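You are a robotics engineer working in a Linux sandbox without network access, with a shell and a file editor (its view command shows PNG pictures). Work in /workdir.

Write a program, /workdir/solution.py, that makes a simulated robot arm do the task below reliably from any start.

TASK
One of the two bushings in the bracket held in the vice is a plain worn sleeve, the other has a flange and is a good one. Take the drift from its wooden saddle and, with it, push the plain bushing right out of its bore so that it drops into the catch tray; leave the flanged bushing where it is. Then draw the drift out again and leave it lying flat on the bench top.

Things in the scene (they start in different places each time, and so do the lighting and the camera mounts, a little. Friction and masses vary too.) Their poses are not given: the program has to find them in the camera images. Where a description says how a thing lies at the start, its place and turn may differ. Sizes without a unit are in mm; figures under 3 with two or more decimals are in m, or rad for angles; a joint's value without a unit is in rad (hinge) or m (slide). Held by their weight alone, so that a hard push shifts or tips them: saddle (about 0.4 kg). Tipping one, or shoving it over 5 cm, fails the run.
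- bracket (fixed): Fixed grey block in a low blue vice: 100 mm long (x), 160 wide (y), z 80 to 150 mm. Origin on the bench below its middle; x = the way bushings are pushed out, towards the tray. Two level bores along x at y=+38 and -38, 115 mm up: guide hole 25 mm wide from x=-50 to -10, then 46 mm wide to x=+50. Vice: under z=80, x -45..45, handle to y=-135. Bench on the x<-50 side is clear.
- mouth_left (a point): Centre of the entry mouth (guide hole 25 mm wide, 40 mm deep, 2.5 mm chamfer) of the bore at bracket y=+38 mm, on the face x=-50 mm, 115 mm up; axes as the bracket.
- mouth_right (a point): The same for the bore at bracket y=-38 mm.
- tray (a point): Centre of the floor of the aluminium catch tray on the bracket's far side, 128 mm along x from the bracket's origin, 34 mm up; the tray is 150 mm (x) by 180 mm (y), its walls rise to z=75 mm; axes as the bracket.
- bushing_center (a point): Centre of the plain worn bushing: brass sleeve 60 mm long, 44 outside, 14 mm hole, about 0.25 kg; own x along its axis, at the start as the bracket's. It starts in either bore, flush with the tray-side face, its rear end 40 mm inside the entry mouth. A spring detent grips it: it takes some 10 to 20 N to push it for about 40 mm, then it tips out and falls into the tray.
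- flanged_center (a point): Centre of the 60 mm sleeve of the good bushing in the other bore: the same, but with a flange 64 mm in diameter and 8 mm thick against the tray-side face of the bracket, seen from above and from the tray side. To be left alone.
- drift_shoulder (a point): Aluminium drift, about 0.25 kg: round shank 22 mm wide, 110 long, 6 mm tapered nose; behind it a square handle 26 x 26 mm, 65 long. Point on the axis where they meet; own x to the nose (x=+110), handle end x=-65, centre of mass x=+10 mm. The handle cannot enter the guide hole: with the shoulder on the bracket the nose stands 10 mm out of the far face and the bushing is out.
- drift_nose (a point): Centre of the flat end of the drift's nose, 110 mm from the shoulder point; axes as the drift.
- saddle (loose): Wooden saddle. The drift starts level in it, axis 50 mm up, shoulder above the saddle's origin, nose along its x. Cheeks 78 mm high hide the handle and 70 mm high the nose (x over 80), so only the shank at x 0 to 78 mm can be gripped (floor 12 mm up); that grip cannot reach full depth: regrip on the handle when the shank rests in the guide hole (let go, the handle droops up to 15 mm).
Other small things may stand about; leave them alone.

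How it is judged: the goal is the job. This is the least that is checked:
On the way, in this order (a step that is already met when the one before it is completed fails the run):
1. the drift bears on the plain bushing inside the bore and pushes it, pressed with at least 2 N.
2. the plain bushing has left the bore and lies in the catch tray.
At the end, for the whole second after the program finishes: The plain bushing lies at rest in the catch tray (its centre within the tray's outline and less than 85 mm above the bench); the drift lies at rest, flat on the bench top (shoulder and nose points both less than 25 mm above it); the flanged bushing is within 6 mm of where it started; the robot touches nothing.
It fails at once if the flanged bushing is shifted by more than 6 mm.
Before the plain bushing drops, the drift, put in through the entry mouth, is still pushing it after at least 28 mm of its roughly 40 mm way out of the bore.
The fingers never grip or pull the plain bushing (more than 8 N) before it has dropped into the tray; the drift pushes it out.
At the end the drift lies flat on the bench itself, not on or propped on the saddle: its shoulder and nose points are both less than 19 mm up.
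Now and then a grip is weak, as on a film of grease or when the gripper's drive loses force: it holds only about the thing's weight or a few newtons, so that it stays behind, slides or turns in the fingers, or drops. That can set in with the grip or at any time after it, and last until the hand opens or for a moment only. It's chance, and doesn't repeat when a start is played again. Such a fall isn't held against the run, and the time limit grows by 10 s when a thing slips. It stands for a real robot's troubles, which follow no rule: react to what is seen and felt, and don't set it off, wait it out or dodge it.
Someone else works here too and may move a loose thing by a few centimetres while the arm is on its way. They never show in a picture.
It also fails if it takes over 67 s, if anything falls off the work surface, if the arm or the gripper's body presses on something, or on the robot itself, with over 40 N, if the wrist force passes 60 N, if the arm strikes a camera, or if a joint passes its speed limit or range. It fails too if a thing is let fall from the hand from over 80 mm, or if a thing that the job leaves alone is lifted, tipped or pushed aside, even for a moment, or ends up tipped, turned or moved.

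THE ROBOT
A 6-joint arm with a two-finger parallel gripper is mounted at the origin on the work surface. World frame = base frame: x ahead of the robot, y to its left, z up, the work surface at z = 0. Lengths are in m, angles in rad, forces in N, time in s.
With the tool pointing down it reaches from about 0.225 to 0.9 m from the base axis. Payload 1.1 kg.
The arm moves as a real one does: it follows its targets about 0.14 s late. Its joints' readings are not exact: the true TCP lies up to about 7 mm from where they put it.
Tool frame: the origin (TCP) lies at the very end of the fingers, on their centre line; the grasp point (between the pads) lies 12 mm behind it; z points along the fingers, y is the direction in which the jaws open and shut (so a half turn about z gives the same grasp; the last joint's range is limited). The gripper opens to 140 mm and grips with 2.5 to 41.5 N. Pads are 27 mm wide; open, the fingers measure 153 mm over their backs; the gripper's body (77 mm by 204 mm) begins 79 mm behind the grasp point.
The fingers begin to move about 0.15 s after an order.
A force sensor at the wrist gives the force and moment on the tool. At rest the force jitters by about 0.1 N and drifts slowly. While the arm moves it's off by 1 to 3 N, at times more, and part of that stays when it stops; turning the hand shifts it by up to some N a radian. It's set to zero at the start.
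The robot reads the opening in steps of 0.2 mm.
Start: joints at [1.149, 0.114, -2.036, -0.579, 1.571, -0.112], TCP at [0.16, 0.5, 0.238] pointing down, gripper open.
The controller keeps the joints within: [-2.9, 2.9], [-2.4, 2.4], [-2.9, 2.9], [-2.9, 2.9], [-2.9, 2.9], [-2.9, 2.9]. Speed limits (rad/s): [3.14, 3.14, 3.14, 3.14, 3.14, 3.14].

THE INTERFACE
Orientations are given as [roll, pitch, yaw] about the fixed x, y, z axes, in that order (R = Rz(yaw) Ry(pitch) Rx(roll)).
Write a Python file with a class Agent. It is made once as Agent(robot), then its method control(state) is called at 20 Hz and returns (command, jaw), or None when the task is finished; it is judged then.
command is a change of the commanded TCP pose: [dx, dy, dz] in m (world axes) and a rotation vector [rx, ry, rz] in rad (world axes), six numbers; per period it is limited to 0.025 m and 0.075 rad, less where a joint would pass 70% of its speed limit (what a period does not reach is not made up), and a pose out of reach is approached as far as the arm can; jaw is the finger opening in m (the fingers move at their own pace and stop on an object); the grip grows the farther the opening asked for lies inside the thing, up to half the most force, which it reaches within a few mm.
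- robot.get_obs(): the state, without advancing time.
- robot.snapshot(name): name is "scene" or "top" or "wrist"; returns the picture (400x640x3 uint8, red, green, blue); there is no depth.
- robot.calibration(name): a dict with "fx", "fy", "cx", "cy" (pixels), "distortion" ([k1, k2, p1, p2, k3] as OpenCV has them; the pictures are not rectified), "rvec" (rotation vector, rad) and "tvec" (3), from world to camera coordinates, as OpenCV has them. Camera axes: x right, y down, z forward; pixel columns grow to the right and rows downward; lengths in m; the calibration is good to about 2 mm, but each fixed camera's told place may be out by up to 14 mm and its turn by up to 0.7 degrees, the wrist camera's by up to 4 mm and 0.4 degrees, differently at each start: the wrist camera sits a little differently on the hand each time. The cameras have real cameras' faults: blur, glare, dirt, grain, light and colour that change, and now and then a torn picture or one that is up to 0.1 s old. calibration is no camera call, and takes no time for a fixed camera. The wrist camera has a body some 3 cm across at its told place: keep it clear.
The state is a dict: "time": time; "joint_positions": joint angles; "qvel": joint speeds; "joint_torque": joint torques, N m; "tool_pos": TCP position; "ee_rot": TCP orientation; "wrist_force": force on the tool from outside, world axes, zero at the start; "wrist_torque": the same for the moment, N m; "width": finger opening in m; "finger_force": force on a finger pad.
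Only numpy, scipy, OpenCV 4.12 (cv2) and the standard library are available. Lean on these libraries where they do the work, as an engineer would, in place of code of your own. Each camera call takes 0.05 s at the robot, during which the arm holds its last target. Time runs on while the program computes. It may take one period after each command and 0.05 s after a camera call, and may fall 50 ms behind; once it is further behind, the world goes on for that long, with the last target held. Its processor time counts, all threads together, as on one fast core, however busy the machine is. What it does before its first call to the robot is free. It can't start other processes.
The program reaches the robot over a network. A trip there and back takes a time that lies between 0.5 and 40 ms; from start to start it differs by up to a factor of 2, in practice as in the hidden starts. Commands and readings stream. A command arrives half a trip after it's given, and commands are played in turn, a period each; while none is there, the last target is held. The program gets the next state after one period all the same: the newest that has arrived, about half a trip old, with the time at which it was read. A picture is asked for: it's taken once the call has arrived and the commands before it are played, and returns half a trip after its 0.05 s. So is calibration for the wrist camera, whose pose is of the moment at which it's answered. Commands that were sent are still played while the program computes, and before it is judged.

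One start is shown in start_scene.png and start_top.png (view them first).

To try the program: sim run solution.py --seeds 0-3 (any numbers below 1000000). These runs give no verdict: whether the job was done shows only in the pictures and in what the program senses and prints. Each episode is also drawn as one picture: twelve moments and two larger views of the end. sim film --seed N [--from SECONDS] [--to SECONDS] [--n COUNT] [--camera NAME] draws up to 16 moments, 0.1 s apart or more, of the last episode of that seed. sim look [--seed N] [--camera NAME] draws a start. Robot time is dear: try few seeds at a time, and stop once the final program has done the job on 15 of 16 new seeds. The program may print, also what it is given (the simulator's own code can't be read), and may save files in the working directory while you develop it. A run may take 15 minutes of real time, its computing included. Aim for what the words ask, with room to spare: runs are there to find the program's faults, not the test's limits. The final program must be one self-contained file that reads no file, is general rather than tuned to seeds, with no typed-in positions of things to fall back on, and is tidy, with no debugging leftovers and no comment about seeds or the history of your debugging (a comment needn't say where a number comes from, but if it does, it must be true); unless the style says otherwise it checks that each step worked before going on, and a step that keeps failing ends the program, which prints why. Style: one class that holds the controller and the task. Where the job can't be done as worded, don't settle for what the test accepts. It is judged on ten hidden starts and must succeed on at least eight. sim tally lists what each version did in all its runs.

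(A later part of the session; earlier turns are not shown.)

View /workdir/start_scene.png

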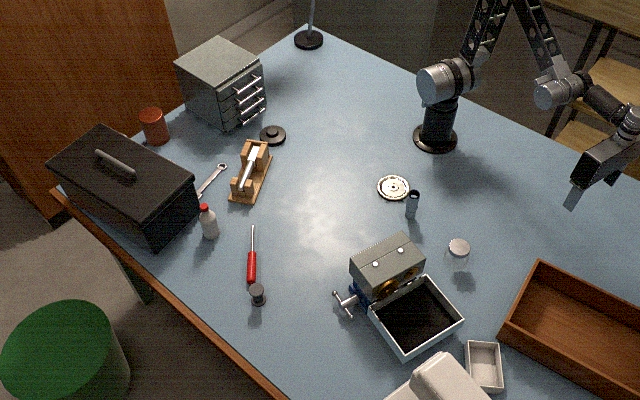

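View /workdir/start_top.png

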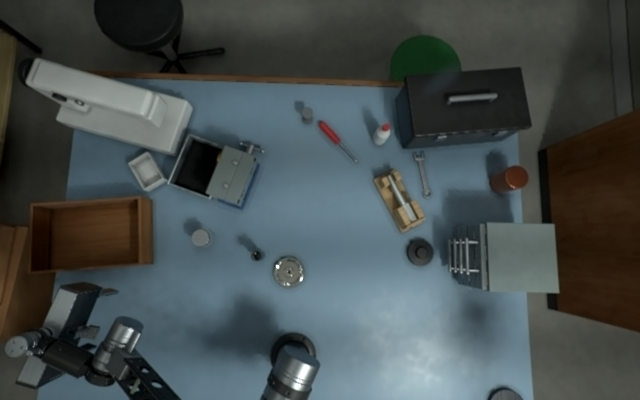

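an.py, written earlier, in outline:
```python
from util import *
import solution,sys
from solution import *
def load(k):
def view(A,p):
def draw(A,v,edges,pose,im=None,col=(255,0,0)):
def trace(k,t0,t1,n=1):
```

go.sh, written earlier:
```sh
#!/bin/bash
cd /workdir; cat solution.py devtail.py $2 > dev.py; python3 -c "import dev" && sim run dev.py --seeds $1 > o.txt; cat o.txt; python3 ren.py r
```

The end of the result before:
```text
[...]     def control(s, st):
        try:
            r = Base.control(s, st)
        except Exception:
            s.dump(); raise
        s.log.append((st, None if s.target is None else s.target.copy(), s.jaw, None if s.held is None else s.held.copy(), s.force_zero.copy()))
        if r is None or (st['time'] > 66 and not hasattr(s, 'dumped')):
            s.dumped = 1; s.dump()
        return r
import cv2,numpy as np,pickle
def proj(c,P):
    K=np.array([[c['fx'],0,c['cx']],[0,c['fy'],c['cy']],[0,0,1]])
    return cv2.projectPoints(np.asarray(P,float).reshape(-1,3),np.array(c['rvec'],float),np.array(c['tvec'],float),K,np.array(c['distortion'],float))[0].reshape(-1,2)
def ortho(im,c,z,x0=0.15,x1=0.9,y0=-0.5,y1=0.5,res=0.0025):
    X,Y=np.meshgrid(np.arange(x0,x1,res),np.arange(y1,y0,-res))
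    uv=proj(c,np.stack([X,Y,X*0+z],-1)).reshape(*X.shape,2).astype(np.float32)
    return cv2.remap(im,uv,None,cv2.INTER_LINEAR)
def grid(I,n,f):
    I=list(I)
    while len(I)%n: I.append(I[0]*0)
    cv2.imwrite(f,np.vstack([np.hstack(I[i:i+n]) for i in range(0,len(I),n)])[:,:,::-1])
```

```bash
cd /workdir; cat > dif.py <<'E'
import cv2,sys,numpy as np
out=[]
for f in sys.argv[2:]:
    im=cv2.imread('pics/'+f); a=im[0:225,0:300]; b=im[450:675,900:1200]
    g=lambda x: cv2.resize(cv2.cvtColor(x,cv2.COLOR_BGR2GRAY),None,fx=2.6,fy=2.6,interpolation=cv2.INTER_CUBIC)
    out.append(cv2.merge([g(b),g(b),g(a)]))
while len(out)%2: out.append(out[0]*0)
cv2.imwrite(sys.argv[1],np.vstack([np.hstack(out[i:i+2]) for i in range(0,len(out),2)]))
E
python3 dif.py dif.png film_48_16.png film_48_17.png film_44_12.png film_44_13.png
python3 - <<'E'
import pickle
for k in (16,17,12,13):
    D=pickle.load(open(f'/workdir/d/r{k}.pkl','rb')); print(k,D['saddle']); [print('  ',n) for n in D['notes']]
E
```

View /workdir/dif.png

```text
16 [ 0.49281115 -0.26190025  0.00141497  0.          0.          0.46027073]
   (4.4833, 'bracket: edge support 0.91, flange left 0.01, right 0.24')
   (6.0333, 'saddle: edge support 0.93')
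   (7.4333, 'saddle: edge support 0.84')
   (9.9167, 'gripped: 21.4 mm, 21 N')
   (10.6667, 'hold [0.97 0.94 0.92] 20.7')
   (11.3667, 'INJECT')
   (12.0167, 'trouble: the drift fell from the fingers')
   (14.8, 'the drift is at [ 508. -255.   51.] mm, [ 0. 26.] (score 0.56)')
   (18.7917, 'gripped: 21.6 mm, 21 N')
   (19.5333, 'hold [0.97 0.92 0.87] 20.7')
   (22.075, 'hold [0.98 0.31 0.8 ] 20.7')
   (24.775, 'entered: 0.6 N in the guide hole, 5.8 N on the bushing')
   (26.4167, 'the drift is 52 mm into the bore (score 0.77)')
   (27.3667, 'gripped: 26.1 mm, 20 N')
   (29.8167, 'pushed from 53 to 104 mm with up to 6 N')
   (29.8167, 'new brass in the tray: 1980 square mm')
   (32.15, 'hold [0.98 0.95] 20.6')
   (38.2333, 'the drift is at [421. -95.  14.] mm, [ 1. 71.] (score 0.75)')
   (38.2333, 'done: the bushing is in the tray and the drift lies flat on the bench')
17 [ 0.47632186 -0.34543495  0.00217987  0.          0.          0.52422315]
   (4.5333, 'bracket: edge support 0.88, flange left 0.03, right 0.31')
   (6.0667, 'saddle: edge support 0.84')
   (7.4, 'saddle: edge support 0.72')
   (9.9, 'gripped: 21.4 mm, 21 N')
   (10.6333, 'hold [0.96 0.93 0.94] 20.7')
   (11.3333, 'INJECT')
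   (11.9833, 'trouble: the drift fell from the fingers')
   (14.6917, 'the drift is at [ 491. -338.   38.] mm, [-27.  34.] (score 0.49)')
   (18.6917, 'gripped: 24.0 mm, 20 N')
   (19.425, 'hold [0.17 0.04 0.93] 20.3')
   (20.125, 'trouble: the drift did not come up with the hand')
   (22.9833, 'saddle: edge support 0.79')
   (22.9833, 'the drift is at [ 493. -336.   52.] mm, [ 0. 30.] (score 0.79)')
   (26.6167, 'gripped: 21.6 mm, 21 N')
   (27.35, 'hold [0.94 0.95 0.94] 20.7')
   (29.8833, 'hold [0.91 0.89 0.97] 20.7')
   (32.5833, 'entered: 1.0 N in the guide hole, 5.6 N on the bushing')
   (34.2167, 'the drift is 50 mm into the bore (score 0.76)')
   (35.1167, 'gripped: 25.9 mm, 21 N')
   (37.6167, 'pushed from 51 to 104 mm with up to 7 N')
   (37.6167, 'new brass in the tray: 3164 square mm')
   (39.925, 'hold [0.95 0.93] 20.7')
   (45.8, 'the drift is at [ 445. -131.   16.] mm, [ 1. 62.] (score 0.76)')
   (45.8, 'done: the bushing is in the tray and the drift lies flat on the bench')
12 [ 0.53196546 -0.31191293  0.00233455  0.          0.          0.65263301]
   (4.2083, 'bracket: edge support 0.91, flange left 0.30, right 0.04')
   (5.9, 'saddle: edge support 0.78')
   (7.2083, 'saddle: edge support 0.81')
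   (9.6917, 'gripped: 21.4 mm, 21 N')
   (10.4333, 'hold [0.91 0.91 0.94] 20.7')
   (11.3833, 'INJECT')
   (12.0333, 'trouble: the drift fell from the fingers')
   (14.8167, 'the drift is at [ 524. -226.   15.] mm, [ 1. 43.] (score 0.81)')
   (17.725, 'trouble: the fingers met something on the way down')
   (20.5, 'saddle: edge support 0.76')
   (20.5, 'the drift is at [ 523. -224.   15.] mm, [ 1. 46.] (score 0.72)')
   (24.3167, 'gripped: 21.4 mm, 21 N')
   (25.0583, 'hold [0.94 0.93 0.91] 20.7')
   (27.75, 'hold [0.96 0.91 0.94] 20.7')
   (30.45, 'entered: 0.8 N in the guide hole, 5.5 N on the bushing')
   (32.0417, 'the drift is 50 mm into the bore (score 0.64)')
   (32.9417, 'gripped: 26.7 mm, 20 N')
   (35.4417, 'pushed from 52 to 104 mm with up to 5 N')
   (35.4417, 'new brass in the tray: 2836 square mm')
   (37.775, 'hold [0.91 0.91] 20.4')
   (43.5583, 'the drift is at [462. -78.  16.] mm, [ 1. 58.] (score 0.67)')
   (43.5583, 'done: the bushing is in the tray and the drift lies flat on the bench')
13 [ 0.52146044 -0.24451011  0.00210104  0.          0.          0.75107687]
   (4.3833, 'bracket: edge support 0.86, flange left 0.33, right 0.03')
   (6.0167, 'saddle: edge support 0.85')
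   (7.3667, 'saddle: edge support 0.77')
   (9.85, 'gripped: 21.4 mm, 21 N')
   (10.5833, 'hold [0.96 0.9  0.97] 20.7')
   (11.4833, 'INJECT')
   (12.1333, 'trouble: the drift fell from the fingers')
   (14.85, 'the drift is at [ 502. -117.   15.] mm, [ 1. 68.] (score 0.83)')
   (18.7, 'gripped: 21.4 mm, 21 N')
   (19.4333, 'hold [0.98 0.32 0.97] 20.7')
   (21.9167, 'hold [0.46 0.94 0.64] 20.7')
   (24.6167, 'entered: 0.2 N in the guide hole, 6.2 N on the bushing')
   (26.25, 'the drift is 47 mm into the bore (score 0.74)')
   (27.15, 'gripped: 25.9 mm, 21 N')
   (29.75, 'pushed from 46 to 103 mm with up to 7 N')
   (29.75, 'new brass in the tray: 3656 square mm')
   (32.0167, 'hold [0.97 0.95] 20.7')
   (38.1917, 'the drift is at [444. -76.  15.] mm, [ 1. 59.] (score 0.82)')
   (38.1917, 'done: the bushing is in the tray and the drift lies flat on the bench')
```

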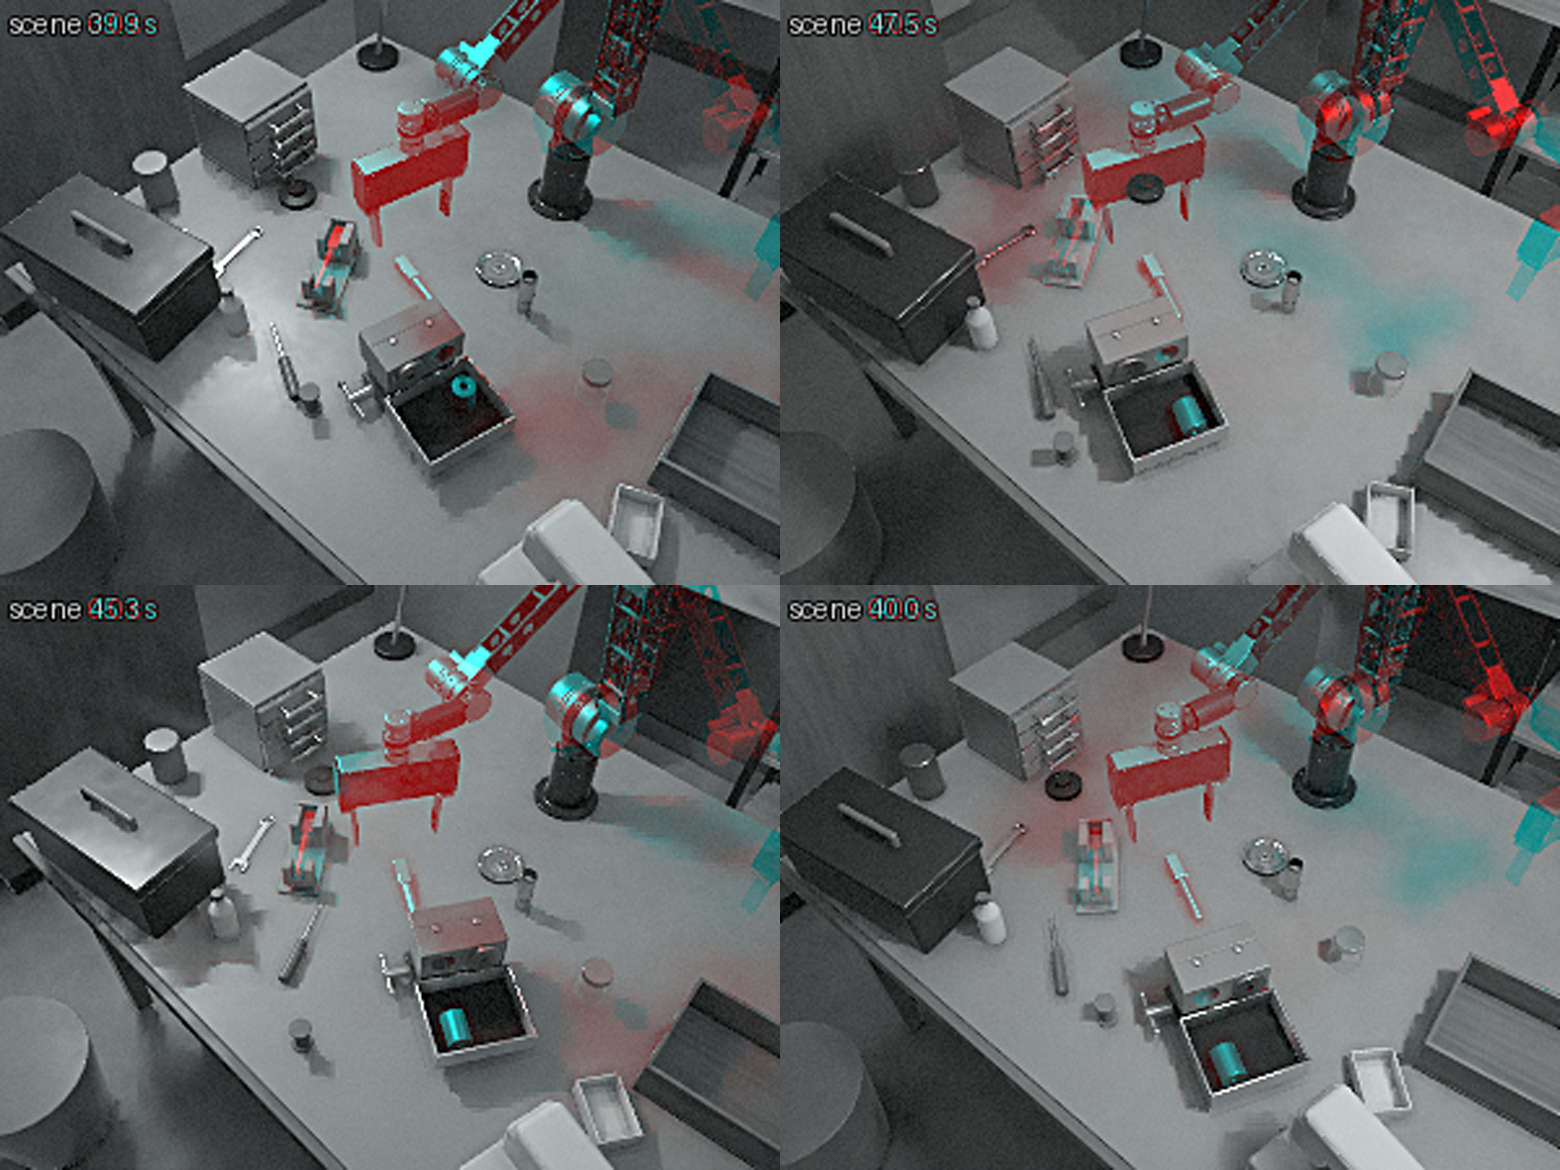

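```bash
cd /workdir; cat ren.py; ./go.sh 200; ./go.sh 203; python3 - <<'E'
import pickle,glob,numpy as np
for f in sorted(glob.glob('/workdir/d/r*.pkl')):
    D=pickle.load(open(f,'rb')); s=D['saddle']; b=D['bracket']
    if s is None: continue
    print(f[11:],'saddle yaw %.0f bearing %.0f rel %.0f | bracket yaw %.0f bearing %.0f'%tuple(np.degrees([s[5],np.arctan2(s[1],s[0]),s[5]-np.arctan2(s[1],s[0]),b[5],np.arctan2(b[1],b[0])])))
E
```

```text
import re,os,sys
t=open('o.txt').read()
for blk in re.split(r'(?m)^(?=seed \d+: )',t)[1:]:
    s=re.match(r'seed (\d+)',blk)[1]; m=re.search(r'd/v_\S+',blk)
    if m: os.rename(m[0],f'd/{sys.argv[1]}{s}.pkl')
seed 200: ran (34.91 s, 0.94 s of it while the program computed)
  peaks (forces smoothed over 0.04 s; joint_speed as a share of its limit): {'wrist_N': 6.35, 'joint_speed': 0.4}
  printed:
      4.2 s  bracket: edge support 0.91, flange left 0.03, right 0.21
      9.9 s  gripped: 21.4 mm, 21 N
     17.1 s  entered: 0.3 N in the guide hole, 6.0 N on the bushing
     18.7 s  the drift is 51 mm into the bore (score 0.63)
     19.7 s  gripped: 26.3 mm, 20 N
     22.2 s  pushed from 53 to 104 mm with up to 7 N
     25.1 s  trouble: the drift has shifted in the fingers
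     33.0 s  the drift is at [ 388. -139.   18.] mm (score 0.76)
     33.0 s  done: the bushing is in the tray, and the drift lies flat on the bench
    d/v_1799216410940_9839.pkl [0.5665 0.1203 0.0051 0.     0.     0.9901] [ 0.5503 -0.3246  0.006   0.      0.      0.4277]
seed 200 drawn, picture: /workdir/pics/film_66_200.png
1 run
seed 203: ran (45.7 s, 0.91 s of it while the program computed)
  peaks (forces smoothed over 0.04 s; joint_speed as a share of its limit): {'wrist_N': 23.48, 'joint_speed': 0.37}
  printed:
      4.1 s  bracket: edge support 0.94, flange left 0.06, right 0.19
     10.1 s  gripped: 21.4 mm, 21 N
     16.1 s  the nose is blocked at a depth of 2 mm
     17.8 s  the nose is blocked at a depth of 2 mm
     19.6 s  the nose is blocked at a depth of 3 mm
     21.5 s  the nose is blocked at a depth of 5 mm
     23.3 s  the nose is blocked at a depth of 4 mm
     26.5 s  entered: 1.2 N in the guide hole, 10.0 N on the bushing
     28.1 s  the drift is 45 mm into the bore (score 0.79)
     29.1 s  gripped: 26.5 mm, 20 N
     31.8 s  pushed from 45 to 103 mm with up to 8 N
     32.2 s  trouble: the push fell short
     33.2 s  the drift is 103 mm into the bore (score 0.67)
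     34.7 s  gripped: 26.1 mm, 20 N
     35.7 s  pushed from 103 to 103 mm with up to 0 N
     43.9 s  the drift is at [439. -73.  14.] mm (score 0.81)
     43.9 s  done: the bushing is out but cannot be seen in the tray, and the drift lies flat on the bench
    d/v_1799216485279_12776.pkl [0.5309 0.1159 0.0012 0.     0.     1.0143] [ 0.4231 -0.3985  0.0032  0.      0.      0.1924]
seed 203 drawn, picture: /workdir/pics/film_67_203.png
1 run
r0.pkl saddle yaw 55 bearing -32 rel 87 | bracket yaw 52 bearing 20
r1.pkl saddle yaw 21 bearing -31 rel 52 | bracket yaw 81 bearing 9
r10.pkl saddle yaw 6 bearing -29 rel 35 | bracket yaw 56 bearing 3
r1000.pkl saddle yaw 55 bearing -32 rel 87 | bracket yaw 52 bearing 20
r1001.pkl saddle yaw 22 bearing -31 rel 53 | bracket yaw 81 bearing 9
r1002.pkl saddle yaw 20 bearing -37 rel 57 | bracket yaw 54 bearing 19
r1003.pkl saddle yaw -2 bearing -32 rel 30 | bracket yaw 69 bearing 5
r1004.pkl saddle yaw 49 bearing -17 rel 66 | bracket yaw 54 bearing 9
r1006.pkl saddle yaw 9 bearing -26 rel 35 | bracket yaw 63 bearing 19
r1009.pkl saddle yaw 14 bearing -36 rel 50 | bracket yaw 76 bearing 5
r1011.pkl saddle yaw 32 bearing -28 rel 61 | bracket yaw 52 bearing 17
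r102.pkl saddle yaw 48 bearing -27 rel 75 | bracket yaw 72 bearing 8
r103.pkl saddle yaw 1 bearing -30 rel 31 | bracket yaw 78 bearing 11
r11.pkl saddle yaw 32 bearing -28 rel 61 | bracket yaw 52 bearing 17
r12.pkl saddle yaw 37 bearing -30 rel 68 | bracket yaw 56 bearing 12
r13.pkl saddle yaw 43 bearing -25 rel 68 | bracket yaw 59 bearing 13
r14.pkl saddle yaw 19 bearing -42 rel 61 | bracket yaw 60 bearing 8
r15.pkl saddle yaw 17 bearing -35 rel 51 | bracket yaw 52 bearing 14
r16.pkl saddle yaw 26 bearing -28 rel 54 | bracket yaw 71 bearing 5
r17.pkl saddle yaw 30 bearing -36 rel 66 | bracket yaw 62 bearing -1
r18.pkl saddle yaw 3 bearing -43 rel 45 | bracket yaw 53 bearing 10
r2.pkl saddle yaw 20 bearing -37 rel 57 | bracket yaw 54 bearing 19
r200.pkl saddle yaw 25 bearing -31 rel 55 | bracket yaw 57 bearing 12
r203.pkl saddle yaw 11 bearing -43 rel 54 | bracket yaw 58 bearing 12
r3.pkl saddle yaw -2 bearing -32 rel 30 | bracket yaw 69 bearing 5
r4.pkl saddle yaw 49 bearing -17 rel 66 | bracket yaw 54 bearing 9
r5.pkl saddle yaw 9 bearing -28 rel 37 | bracket yaw 60 bearing 14
r6.pkl saddle yaw 9 bearing -26 rel 35 | bracket yaw 63 bearing 19
r7.pkl saddle yaw 41 bearing -38 rel 79 | bracket yaw 58 bearing 16
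r8.pkl saddle yaw 8 bearing -38 rel 45 | bracket yaw 76 bearing 22
r9.pkl saddle yaw 14 bearing -36 rel 50 | bracket yaw 76 bearing 5
```

```bash
cd /workdir; python3 -c "
from an import *
trace(203,9.5,27,3)
pics(203,'p.png',9,30)
A,D=load(203)
for p in D['pics']: print(p['n'],p['st']['time'],None if p['held'] is None else p['held']*U)
"
```

View /workdir/p.png

```text
9.52 d -369.1 [-427.  -236.8  -71.4   -0. ] [-426.7 -236.5  -72. ] F [0.4 0.2 0.1] M [-2.8  0.4 -0.1] 54.1 0.0
9.67 d -369.2 [-427.1 -236.8  -71.3   -0. ] [-426.7 -236.5  -72. ] F [0.2 0.2 0.1] M [-2.6  2.   0.2] 54.1 0.0
9.82 d -369.1 [-427.  -236.9  -71.3   -0. ] [-426.7 -236.5  -72. ] F [ 0.1 -0.1  0.1] M [-3.2  1.9 -1.4] 32.1 0.0
9.97 d -369.0 [-426.9 -236.9  -71.3   -0. ] [-426.7 -236.5  -72. ] F [ 0.1 -0.   1. ] M [ 1.3  5.4 -1.9] 21.4 20.7
10.31 d -369.4 [-426.9 -236.9  -71.3   -0. ] [-426.7 -236.5  -67.8] F [0.2 0.9 1.8] M [14.   2.7  1.4] 21.4 20.7
10.46 d -369.1 [-426.6 -235.9  -70.6    0.1] [-426.7 -236.5  -60. ] F [ 0.   0.8 -2.3] M [-5.1  3.1  1.1] 21.4 20.8
10.61 d -368.9 [-426.5 -235.5  -62.8    0.1] [-426.7 -236.5  -60. ] F [-0.1  0.4 -1.8] M [-1.2  2.1  0.4] 21.4 20.7
10.76 d -369.0 [-426.6 -236.3  -59.9   -0. ] [-426.7 -236.5  -58.2] F [ 0.2 -0.  -1.9] M [-2.8  0.6 -0.7] 21.4 20.7
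11.09 d -369.0 [-426.5 -236.2  -59.     0.1] [-426.7 -236.5  -36.6] F [-0.4  0.2 -2.2] M [-6.6  3.1  2.2] 21.4 20.7
11.24 d -368.7 [-426.3 -235.5  -44.2    0.1] [-426.7 -236.5   -2.1] F [ 0.3 -0.3 -2.5] M [-7.2 -3.8 -0.8] 21.6 20.8
11.39 d -369.0 [-426.6 -236.5  -12.1    0. ] [-426.7 -236.5   29.7] F [ 0.4 -0.4 -2.5] M [-5.2 -1.4 -0.2] 21.6 20.8
11.54 d -369.3 [-426.8 -237.4   22.    -0.1] [-426.7 -236.5   43.8] F [ 0.1 -0.2 -2.4] M [-6.7 -1.7 -0.6] 21.6 20.8
11.69 d -369.4 [-427.  -237.9   42.7   -0.2] [-421.6 -232.7   43.8] F [-0.5  0.4 -1.3] M [-7.5  0.3  0.9] 21.6 20.7
11.84 d -365.5 [-423.6 -234.9   44.4   -0.1] [-407.5 -222.1   43.8] F [-0.5 -0.5 -2. ] M [-11.9   2.1  -1.5] 21.6 20.7
11.99 d -351.5 [-411.5 -224.9   43.     0.1] [-385.8 -206.    43.8] F [-0.6  0.4 -2. ] M [-9.7  2.6  1.2] 21.6 20.7
12.14 d -328.7 [-391.6 -210.4   43.7    0. ] [-358.2 -185.4   43.8] F [ 0.2 -1.2 -2. ] M [-8.6  1.1 -0.3] 21.6 20.7
12.29 d -299.1 [-365.6 -191.2   43.9    0. ] [-326.4 -161.7   43.8] F [-1.3  1.4 -1.6] M [-6.  -0.4  0.8] 21.6 20.8
12.44 d -264.5 [-334.9 -168.4   44.     0. ] [-291.8 -135.9   43.8] F [ 0.8  0.1 -0.9] M [-6.7 -0.2  0.3] 21.6 20.8
12.59 d -226.9 [-301.1 -143.3   44.1    0. ] [-256.2 -109.4   43.8] F [ 0.7  0.3 -4.2] M [-6.  -2.  -0.7] 21.6 20.7
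12.74 d -188.2 [-265.8 -117.    44.2   -0. ] [-221.2  -83.2   43.8] F [-0.1 -1.5  0.5] M [-2.5 -4.1 -1.9] 21.6 20.7
12.89 d -150.3 [-230.7  -90.7   44.2   -0. ] [-188.2  -58.7   43.8] F [-1.4  1.5 -2.1] M [-1.8 -4.5  0.8] 21.6 20.7
13.04 d -114.9 [-197.2  -65.6   44.2   -0. ] [-159.1  -37.    43.8] F [-1.3 -0.9 -1.6] M [-1.2 -5.5  1.2] 21.6 20.8
13.19 d -83.5 [-167.1  -43.    44.2   -0. ] [-135.3  -19.2   43.8] F [ 0.1 -1.1 -2.1] M [-1.5 -7.3 -1.1] 21.6 20.7
13.34 d -57.6 [-141.8  -23.9   44.2   -0. ] [-118.4   -6.6   43.8] F [ 0.1 -0.3 -1.9] M [ 0.3 -7.2  0.8] 21.6 20.8
13.49 d -38.6 [-123.    -9.7   44.2   -0. ] [-110.1   -0.4   43.8] F [-0.6 -0.6 -2.6] M [ 0.1 -8.9  0.2] 21.6 20.7
13.64 d -27.9 [-112.4   -2.    44.2   -0. ] [-109.5    0.    38.3] F [ 0.5 -0.8 -1.6] M [ 1.  -8.9  0.4] 21.6 20.7
13.79 d -24.9 [-109.4   -1.3   42.1   -0.2] [-109.5    0.    17.7] F [ 0.2  0.2 -1.1] M [-1.8 -5.3  1.3] 21.6 20.7
13.94 d -24.9 [-109.3   -1.3   25.3   -0.2] [-109.5    0.    -3. ] F [-0.2 -0.6 -1.7] M [-0.9 -3.7 -0.8] 21.6 20.7
14.09 d -25.3 [-109.8   -0.4    3.4   -0. ] [-109.5    0.    -8.4] F [-1.3 -0.2 -2.5] M [-2.2 -4.6 -0.2] 21.6 20.8
14.24 d -25.6 [-110.1    0.5   -7.6    0. ] [-109.5    0.    -8.4] F [-0.   0.8 -3. ] M [-1.  -5.3  0.2] 21.6 20.8
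14.39 d -26.4 [-109.7   -0.6   -7.4   -0.1] [-108.3   -0.6   -7.5] F [0. 0. 0.] M [-3.5 -4.5  0.4] 21.6 20.7
14.92 d -26.0 [-109.5    0.2   -8.2    0.7] [-96.5  -0.2  -8. ] F [-1.2 -0.3 -0. ] M [-0.7  4.2  0.8] 21.6 20.7
15.07 d -16.0 [-101.1    0.8   -9.1    5.6] [-91.2   0.   -8.2] F [-0.2 -0.7 -1. ] M [ -1.7 -15.2   1. ] 21.6 20.7
15.22 d -5.7 [-91.5   0.6  -8.9   9.2] [-89.1   0.   -8.2] F [ 0.4 -0.3 -0.8] M [ -2.7 -30.5   2. ] 21.6 20.8
15.37 d -3.8 [-89.8   1.   -9.1   9.9] [-87.    0.   -8.2] F [ 0.5 -0.3 -0.6] M [ -0.2 -24.6  -0.7] 21.6 20.7
15.52 d -1.9 [-87.9   0.5  -8.9  10. ] [-84.8   0.   -8.2] F [-0.  -0.2 -0.3] M [ -2.5 -25.4   1.3] 21.6 20.7
15.67 d 0.3 [-85.7   0.3  -8.8  10. ] [-82.7   0.   -8.2] F [ 0.7 -0.4 -0.5] M [ -2.  -27.1   0.9] 21.6 20.8
15.82 d 1.2 [-84.8   0.3  -9.1  10.3] [-78.6   0.   -8.2] F [-5.9 -0.7  1.6] M [ -6.9 101.7   1.6] 21.6 20.7
15.97 d 1.4 [-84.7   0.4  -9.8  10.7] [-73.6   0.   -8. ] F [-16.4  -0.3   3. ] M [ -7.3 307.6   4.2] 21.6 20.8
16.12 d 1.5 [-84.6   0.7 -10.8  11.2] [-89.9  -0.   -7.8] F [-18.7  -1.6   3.9] M [-23.2 368.5   2.8] 21.6 20.8
16.27 d -0.5 [-86.4   0.2  -8.9  10. ] [-98.   -0.   -7.8] F [-0.1  0.   0.5] M [ -2.7 -26.1   0.3] 21.6 20.7
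16.42 d -8.3 [-94.2   0.4  -8.4  10. ] [-98.   -0.   -7.8] F [-0.8  0.1 -0.2] M [ -2.2 -19.7  -0. ] 21.6 20.8
16.57 d -11.1 [-97.1   0.4  -8.3  10. ] [-98.   -0.   -7.8] F [ 0.4 -0.2 -0.2] M [ -1.2 -23.9  -0.8] 21.6 20.8
16.72 d -12.1 [-97.9   0.1  -8.2  10.2] [-92.6   0.   -8.1] F [-0.4 -0.2  0.3] M [ -3.  -21.    1.5] 21.6 20.8
16.87 d -9.0 [-95.4   0.1  -8.1  13.1] [-90.5   0.   -8.1] F [ 0.5 -0.6  0. ] M [ -0.2 -36.5   0.1] 21.6 20.8
17.02 d -5.2 [-91.8  -0.2  -7.9  14.3] [-88.3   0.   -8.1] F [ 0.4 -0.6  0.1] M [ -0.9 -35.2  -1. ] 21.6 20.7
17.17 d -3.3 [-89.9   0.   -8.1  14.5] [-86.2   0.   -8.1] F [ 0.4 -0.2 -0. ] M [ -0.2 -33.7   1.9] 21.6 20.8
17.32 d -1.0 [-87.7  -0.1  -8.1  14.5] [-84.    0.   -8.1] F [ 0.1 -0.1 -0.1] M [ -1.3 -33.1  -0.3] 21.6 20.7
17.47 d 1.2 [-85.4  -0.2  -8.1  14.5] [-80.9   0.   -8.1] F [-0.2  0.1 -0.3] M [ -1.  -33.9  -0.4] 21.6 20.8
17.62 d 1.8 [-84.8  -0.1  -8.5  14.9] [-75.9   0.   -8.1] F [-9.4 -0.3  2. ] M [ -9.4 159.9   4.2] 21.6 20.8
17.77 d 2.1 [-84.7   0.1  -9.5  15.5] [-84.5   0.   -7.9] F [-21.2  -1.5   4.8] M [-23.8 389.6   5.7] 21.6 20.7
17.92 d 2.0 [-84.7   0.3  -9.8  15.2] [-93.   -0.   -7.6] F [-7.9 -1.5  1. ] M [-25.8 120.    2.4] 21.6 20.8
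18.07 d -3.1 [-89.7  -0.3  -7.7  14.5] [-98.6  -0.   -7.6] F [ 0.8 -0.3  1. ] M [ -2.2 -34.    1. ] 21.6 20.8
18.22 d -10.5 [-97.2   0.2  -7.7  14.5] [-98.6  -0.   -7.6] F [-0.3 -0.3 -0.5] M [ -0.4 -30.5  -0.5] 21.6 20.8
18.37 d -12.0 [-98.6  -0.   -7.6  14.5] [-97.7  -0.   -7.7] F [0. 0. 0.] M [ -1.9 -33.1   0.1] 21.6 20.7
18.52 d -12.1 [-98.8  -0.1  -7.6  14.5] [-92.7   0.   -8.1] F [-0.1  0.1 -0.2] M [ -1.7 -28.5  -0.4] 21.6 20.7
18.67 d -8.4 [-95.   -0.2  -7.8  14.8] [-90.5   0.   -8.1] F [ 0.8  0.2 -0.4] M [ -2.8 -36.6   0.7] 21.6 20.8
18.82 d -5.3 [-92.   -0.2  -8.   15. ] [-88.4   0.   -8.1] F [ 0.7 -0.4  0.6] M [ -1.1 -34.4   1.4] 21.6 20.8
18.97 d -3.1 [-89.8  -0.1  -8.   15. ] [-86.2   0.   -8.1] F [ 0.7  0.1 -0.2] M [ -1.5 -35.9  -0.6] 21.6 20.7
19.12 d -0.9 [-87.6  -0.2  -8.   15. ] [-84.1   0.   -8.1] F [ 0.6  0.  -0.1] M [ -1.6 -35.8   1. ] 21.6 20.7
19.27 d 1.3 [-85.4  -0.1  -8.1  15. ] [-81.    0.   -8.1] F [0.3 0.3 0.3] M [ -0.9 -35.    0.8] 21.6 20.7
19.42 d 2.1 [-84.6  -0.   -8.4  15.3] [-76.   0.  -8.] F [-8.8 -0.5  2.4] M [ -8.  140.5   2.4] 21.6 20.7
19.57 d 2.4 [-84.4   0.1  -9.4  16. ] [-84.3   0.   -7.8] F [-20.6  -1.4   4.3] M [-15.3 382.4   6.7] 21.6 20.8
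19.72 d 2.3 [-84.4   0.3  -9.6  15.7] [-92.9  -0.1  -7.5] F [-7.4 -1.7  1.2] M [-24.1 113.6   1.5] 21.6 20.8
19.87 d -2.9 [-89.6  -0.3  -7.7  15. ] [-98.7  -0.1  -7.5] F [ 0.5 -0.   0.2] M [ -1.7 -35.9  -0.1] 21.6 20.7
20.02 d -10.6 [-97.2   0.2  -7.6  15. ] [-98.7  -0.1  -7.5] F [-0.1  0.4 -0.3] M [ -1.8 -31.   -1.1] 21.6 20.7
20.17 d -13.0 [-98.7  -0.1  -7.5  15. ] [-97.5  -0.1  -7.7] F [0. 0. 0.] M [ -1.5 -34.3   0.6] 21.6 20.7
20.32 d -11.4 [-97.1  -0.2  -7.7  13.7] [-91.4   0.   -8.3] F [ 0.7  0.6 -0.1] M [ -1.1 -36.1  -1.4] 21.6 20.7
20.47 d -8.0 [-93.6  -0.1  -8.4   8.1] [-89.2   0.   -8.3] F [-0.5  0.3  0.3] M [ -2.9 -16.9  -1. ] 21.6 20.7
20.62 d -5.7 [-91.1  -0.1  -8.3   6.3] [-87.1  -0.   -8.3] F [1.2 0.5 0.6] M [ -2.4 -21.6   1.4] 21.6 20.7
20.77 d -3.8 [-89.2   0.1  -8.3   6. ] [-85.   -0.   -8.3] F [ 0.7  0.2 -0.1] M [ -1.  -15.7  -0.6] 21.6 20.7
20.92 d -1.1 [-86.4  -0.3  -8.2   6. ] [-82.8  -0.   -8.3] F [0.3 0.1 0. ] M [ -0.5 -17.1   1.6] 21.6 20.7
21.07 d 1.4 [-84.   -0.3  -8.1   6. ] [-79.7  -0.   -8.3] F [-0.1 -0.3  0.1] M [  0.1 -16.3   0.3] 21.6 20.8
21.22 d 3.1 [-82.3  -0.1  -8.6   6.2] [-74.7  -0.   -8.3] F [-5.1 -0.2  0.1] M [-11.7  86.8  -0.4] 21.6 20.7
21.37 d 3.9 [-81.6   0.4 -10.    6.7] [-69.7  -0.   -8.3] F [-15.9  -1.3  -0.5] M [-25.2 282.    0.2] 21.6 20.8
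21.52 d 4.7 [-80.8   1.1 -11.5   7.1] [-86.5  -0.1  -8.4] F [-15.9  -2.2  -2.2] M [-47.3 298.3  -6.4] 21.6 20.8
21.67 d 1.9 [-83.5  -0.2  -8.9   6. ] [-94.7  -0.1  -8.4] F [ 0.4 -0.1  0.3] M [ -5.3 -18.4   0.5] 21.6 20.7
21.82 d -6.4 [-91.8  -0.1  -8.4   6. ] [-97.4  -0.1  -8.4] F [-0.3 -0.5  0.1] M [ -1.2 -15.8  -0.8] 21.6 20.7
21.97 d -11.6 [-97.    0.1  -8.4   6. ] [-97.4  -0.1  -8.4] F [0.5 0.1 0. ] M [ -1.  -15.   -0.4] 21.6 20.7
22.12 d -12.4 [-97.6  -0.2  -8.4   6. ] [-94.7   1.9  -8.3] F [-0.1  0.1  0.2] M [ -0.9 -16.9   0.3] 21.6 20.7
22.27 d -12.2 [-97.7   1.5  -8.6   7.4] [-91.2   4.   -8.2] F [-0.8  0.3  0.1] M [ -1.2 -13.2  -1. ] 21.6 20.7
22.42 d -6.5 [-92.4   3.3  -7.9   9.5] [-89.1   4.   -8.2] F [ 0.1 -0.3  0.5] M [  0.4 -28.1   1. ] 21.6 20.7
22.57 d -4.2 [-90.2   4.   -8.2   9.9] [-87.    4.   -8.2] F [-0.1 -0.4  0.1] M [ -1.1 -26.2   0.5] 21.6 20.7
22.72 d -2.3 [-88.2   4.   -8.3  10. ] [-84.8   4.   -8.2] F [-0.1 -0.6  0. ] M [ -1.1 -25.6   0.2] 21.6 20.7
22.87 d -0.1 [-86.1   3.9  -8.3  10. ] [-82.7   4.   -8.2] F [-0.8  0.3  0.3] M [ -1.6 -24.7   1.1] 21.6 20.7
23.02 d 2.0 [-83.9   3.9  -8.3  10. ] [-78.6   4.   -8.2] F [-0.3 -0.1  0. ] M [ -0.9 -24.7  -0.5] 21.6 20.7
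23.17 d 2.8 [-83.2   4.1  -9.   10.5] [-73.6   4.   -8.2] F [-11.5  -1.2   1.4] M [-18.2 186.7   5.8] 21.6 20.7
23.32 d 3.5 [-82.6   4.3 -10.3  11.1] [-85.2   3.9  -8.2] F [-21.3  -2.6   0.7] M [-53.1 376.5   7.2] 21.6 20.8
23.47 d 2.8 [-83.2   4.2  -9.5  10.2] [-92.9   3.9  -8.2] F [-0.2  0.7  0.5] M [  0.2 -28.9   0.8] 21.6 20.7
23.62 d -3.9 [-89.9   3.8  -8.3  10. ] [-98.    3.9  -8.2] F [-0.8  0.2  0. ] M [ -0.9 -25.4  -1. ] 21.6 20.7
23.77 d -10.8 [-96.7   4.2  -8.3  10. ] [-98.    3.9  -8.2] F [-0.9 -0.3  0.3] M [ -0.9 -19.9   0.5] 21.6 20.7
23.92 d -12.0 [-98.    3.9  -8.2  10. ] [-97.1   2.7  -8.2] F [0. 0. 0.] M [ -1.4 -24.8   0.2] 21.6 20.7
24.07 d -11.9 [-97.9   3.5  -8.2  10. ] [-92.   -4.   -8.2] F [-0.4  0.9  0.5] M [  7.1 -20.6  -1.2] 21.6 20.7
24.22 d -8.2 [-94.1  -2.8  -7.9   9.9] [-89.8  -4.   -8.2] F [-0.5 -0.2  0.7] M [ -6.1 -26.2   1.5] 21.6 20.7
24.37 d -5.5 [-91.5  -4.3  -8.3  10. ] [-87.7  -4.   -8.2] F [-0.4  0.3  0.3] M [ -3.5 -25.6  -0.7] 21.6 20.7
24.52 d -3.1 [-89.1  -4.1  -8.3  10. ] [-85.5  -4.   -8.2] F [-0.4  0.5  0.3] M [ -0.8 -24.7  -0.2] 21.6 20.7
24.67 d -0.7 [-86.7  -4.   -8.2  10. ] [-83.4  -4.   -8.2] F [ 0.2 -0.   0.2] M [ -2.8 -25.6  -0.5] 21.6 20.7
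24.82 d 1.5 [-84.5  -4.   -8.3  10. ] [-80.3  -4.   -8.2] F [-0.5 -0.1 -0.1] M [ -1.1 -25.6   1.5] 21.6 20.7
24.97 d 3.8 [-82.2  -4.   -8.4  10.1] [-75.3  -4.   -8.2] F [-3.8  0.1  0.1] M [-1.8 47.2  1.3] 21.6 20.7
25.12 d 8.1 [-77.9  -3.2  -9.1  10.1] [-70.3  -4.   -8.3] F [-1.2  1.4 -1.4] M [21.2 16.8  5.6] 21.6 20.8
25.27 d 13.4 [-72.5  -2.9  -9.2  10.1] [-65.3  -4.   -8.4] F [-0.7  1.8 -3.1] M [29.3  1.2  5.7] 21.6 20.8
25.42 d 18.6 [-67.4  -3.1  -9.1  10.1] [-60.3  -3.8  -8.6] F [-1.1  2.4 -2.8] M [40.3  4.4  6.3] 21.6 20.8
25.57 d 23.6 [-62.3  -3.2  -9.1  10. ] [-55.3  -3.7  -8.8] F [-1.3  2.7 -3.1] M [48.6  6.8  9.9] 21.6 20.8
25.72 d 28.7 [-57.3  -3.2  -9.1  10. ] [-50.8  -3.5  -9. ] F [-1.5  2.3 -3. ] M [54.   6.7 11.2] 21.6 20.8
25.87 d 33.5 [-52.5  -3.2  -9.2  10. ] [-47.2  -3.3  -9.2] F [-1.6  2.5 -3.1] M [57.1  5.1 10.7] 21.6 20.8
26.02 d 37.3 [-48.6  -3.2  -9.3  10. ] [-43.6  -3.1  -9.4] F [-1.2  2.9 -2.6] M [56.6  6.2 10.4] 21.6 20.8
26.17 d 40.9 [-45.   -3.1  -9.4  10. ] [-40.   -2.8  -9.6] F [-1.6  3.5 -2.1] M [65.2 12.2  9. ] 21.6 20.8
26.32 d 42.9 [-43.1  -2.9  -9.9  10.3] [-36.4  -2.5  -9.6] F [-10.2   4.5   2.3] M [ 85.  173.5   4.9] 21.6 20.8
26.47 d 45.6 [-40.4  -2.7  -9.9  10.3] [-35.4  -2.   -9.2] F [-10.5   5.4   4.8] M [105.5 210.1   4.4] 21.6 20.8
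26.62 d 47.7 [-38.4  -2.6  -9.7  10.3] [-38.4  -1.6  -8.9] F [-9.4  5.   4.7] M [ 99.4 186.8   3.8] 21.6 20.8
26.77 d 47.6 [-38.4  -2.3  -9.1  10.2] [-38.4  -1.6  -8.9] F [-3.9  1.7 -1.4] M [29.8 64.5  5.4] 21.6 20.8
26.92 d 0.0 [-38.4  -2.2  -9.   10.1] [-38.4  -1.6  -8.9] F [-3.3  0.7 -2.8] M [12.  52.8  2.7] 21.6 20.7
top 0.0 None
scene 0.0 None
wrist 2.9083 None
wrist 4.1083 None
wrist 6.15 None
wrist 7.5083 None
wrist 10.2583 [-25.    0.    8.4   0.    0.    0. ]
wrist 10.9417 [-25.5   0.    8.4   0.    0.    0. ]
wrist 14.5833 [-25.5   0.    8.4   0.    0.    0. ]
wrist 14.7667 [-25.1   0.    4.    0.  -10.    0. ]
wrist 28.1083 None
scene 31.7583 [24.8  0.  12.1  0.  -0.1  0. ]
wrist 33.2333 None
scene 35.6833 [24.6  0.  11.   0.   0.   0. ]
wrist 38.0083 [24.6  0.  11.   0.   0.   0. ]
wrist 42.9083 None
wrist 43.9 None
scene 43.9 None
```

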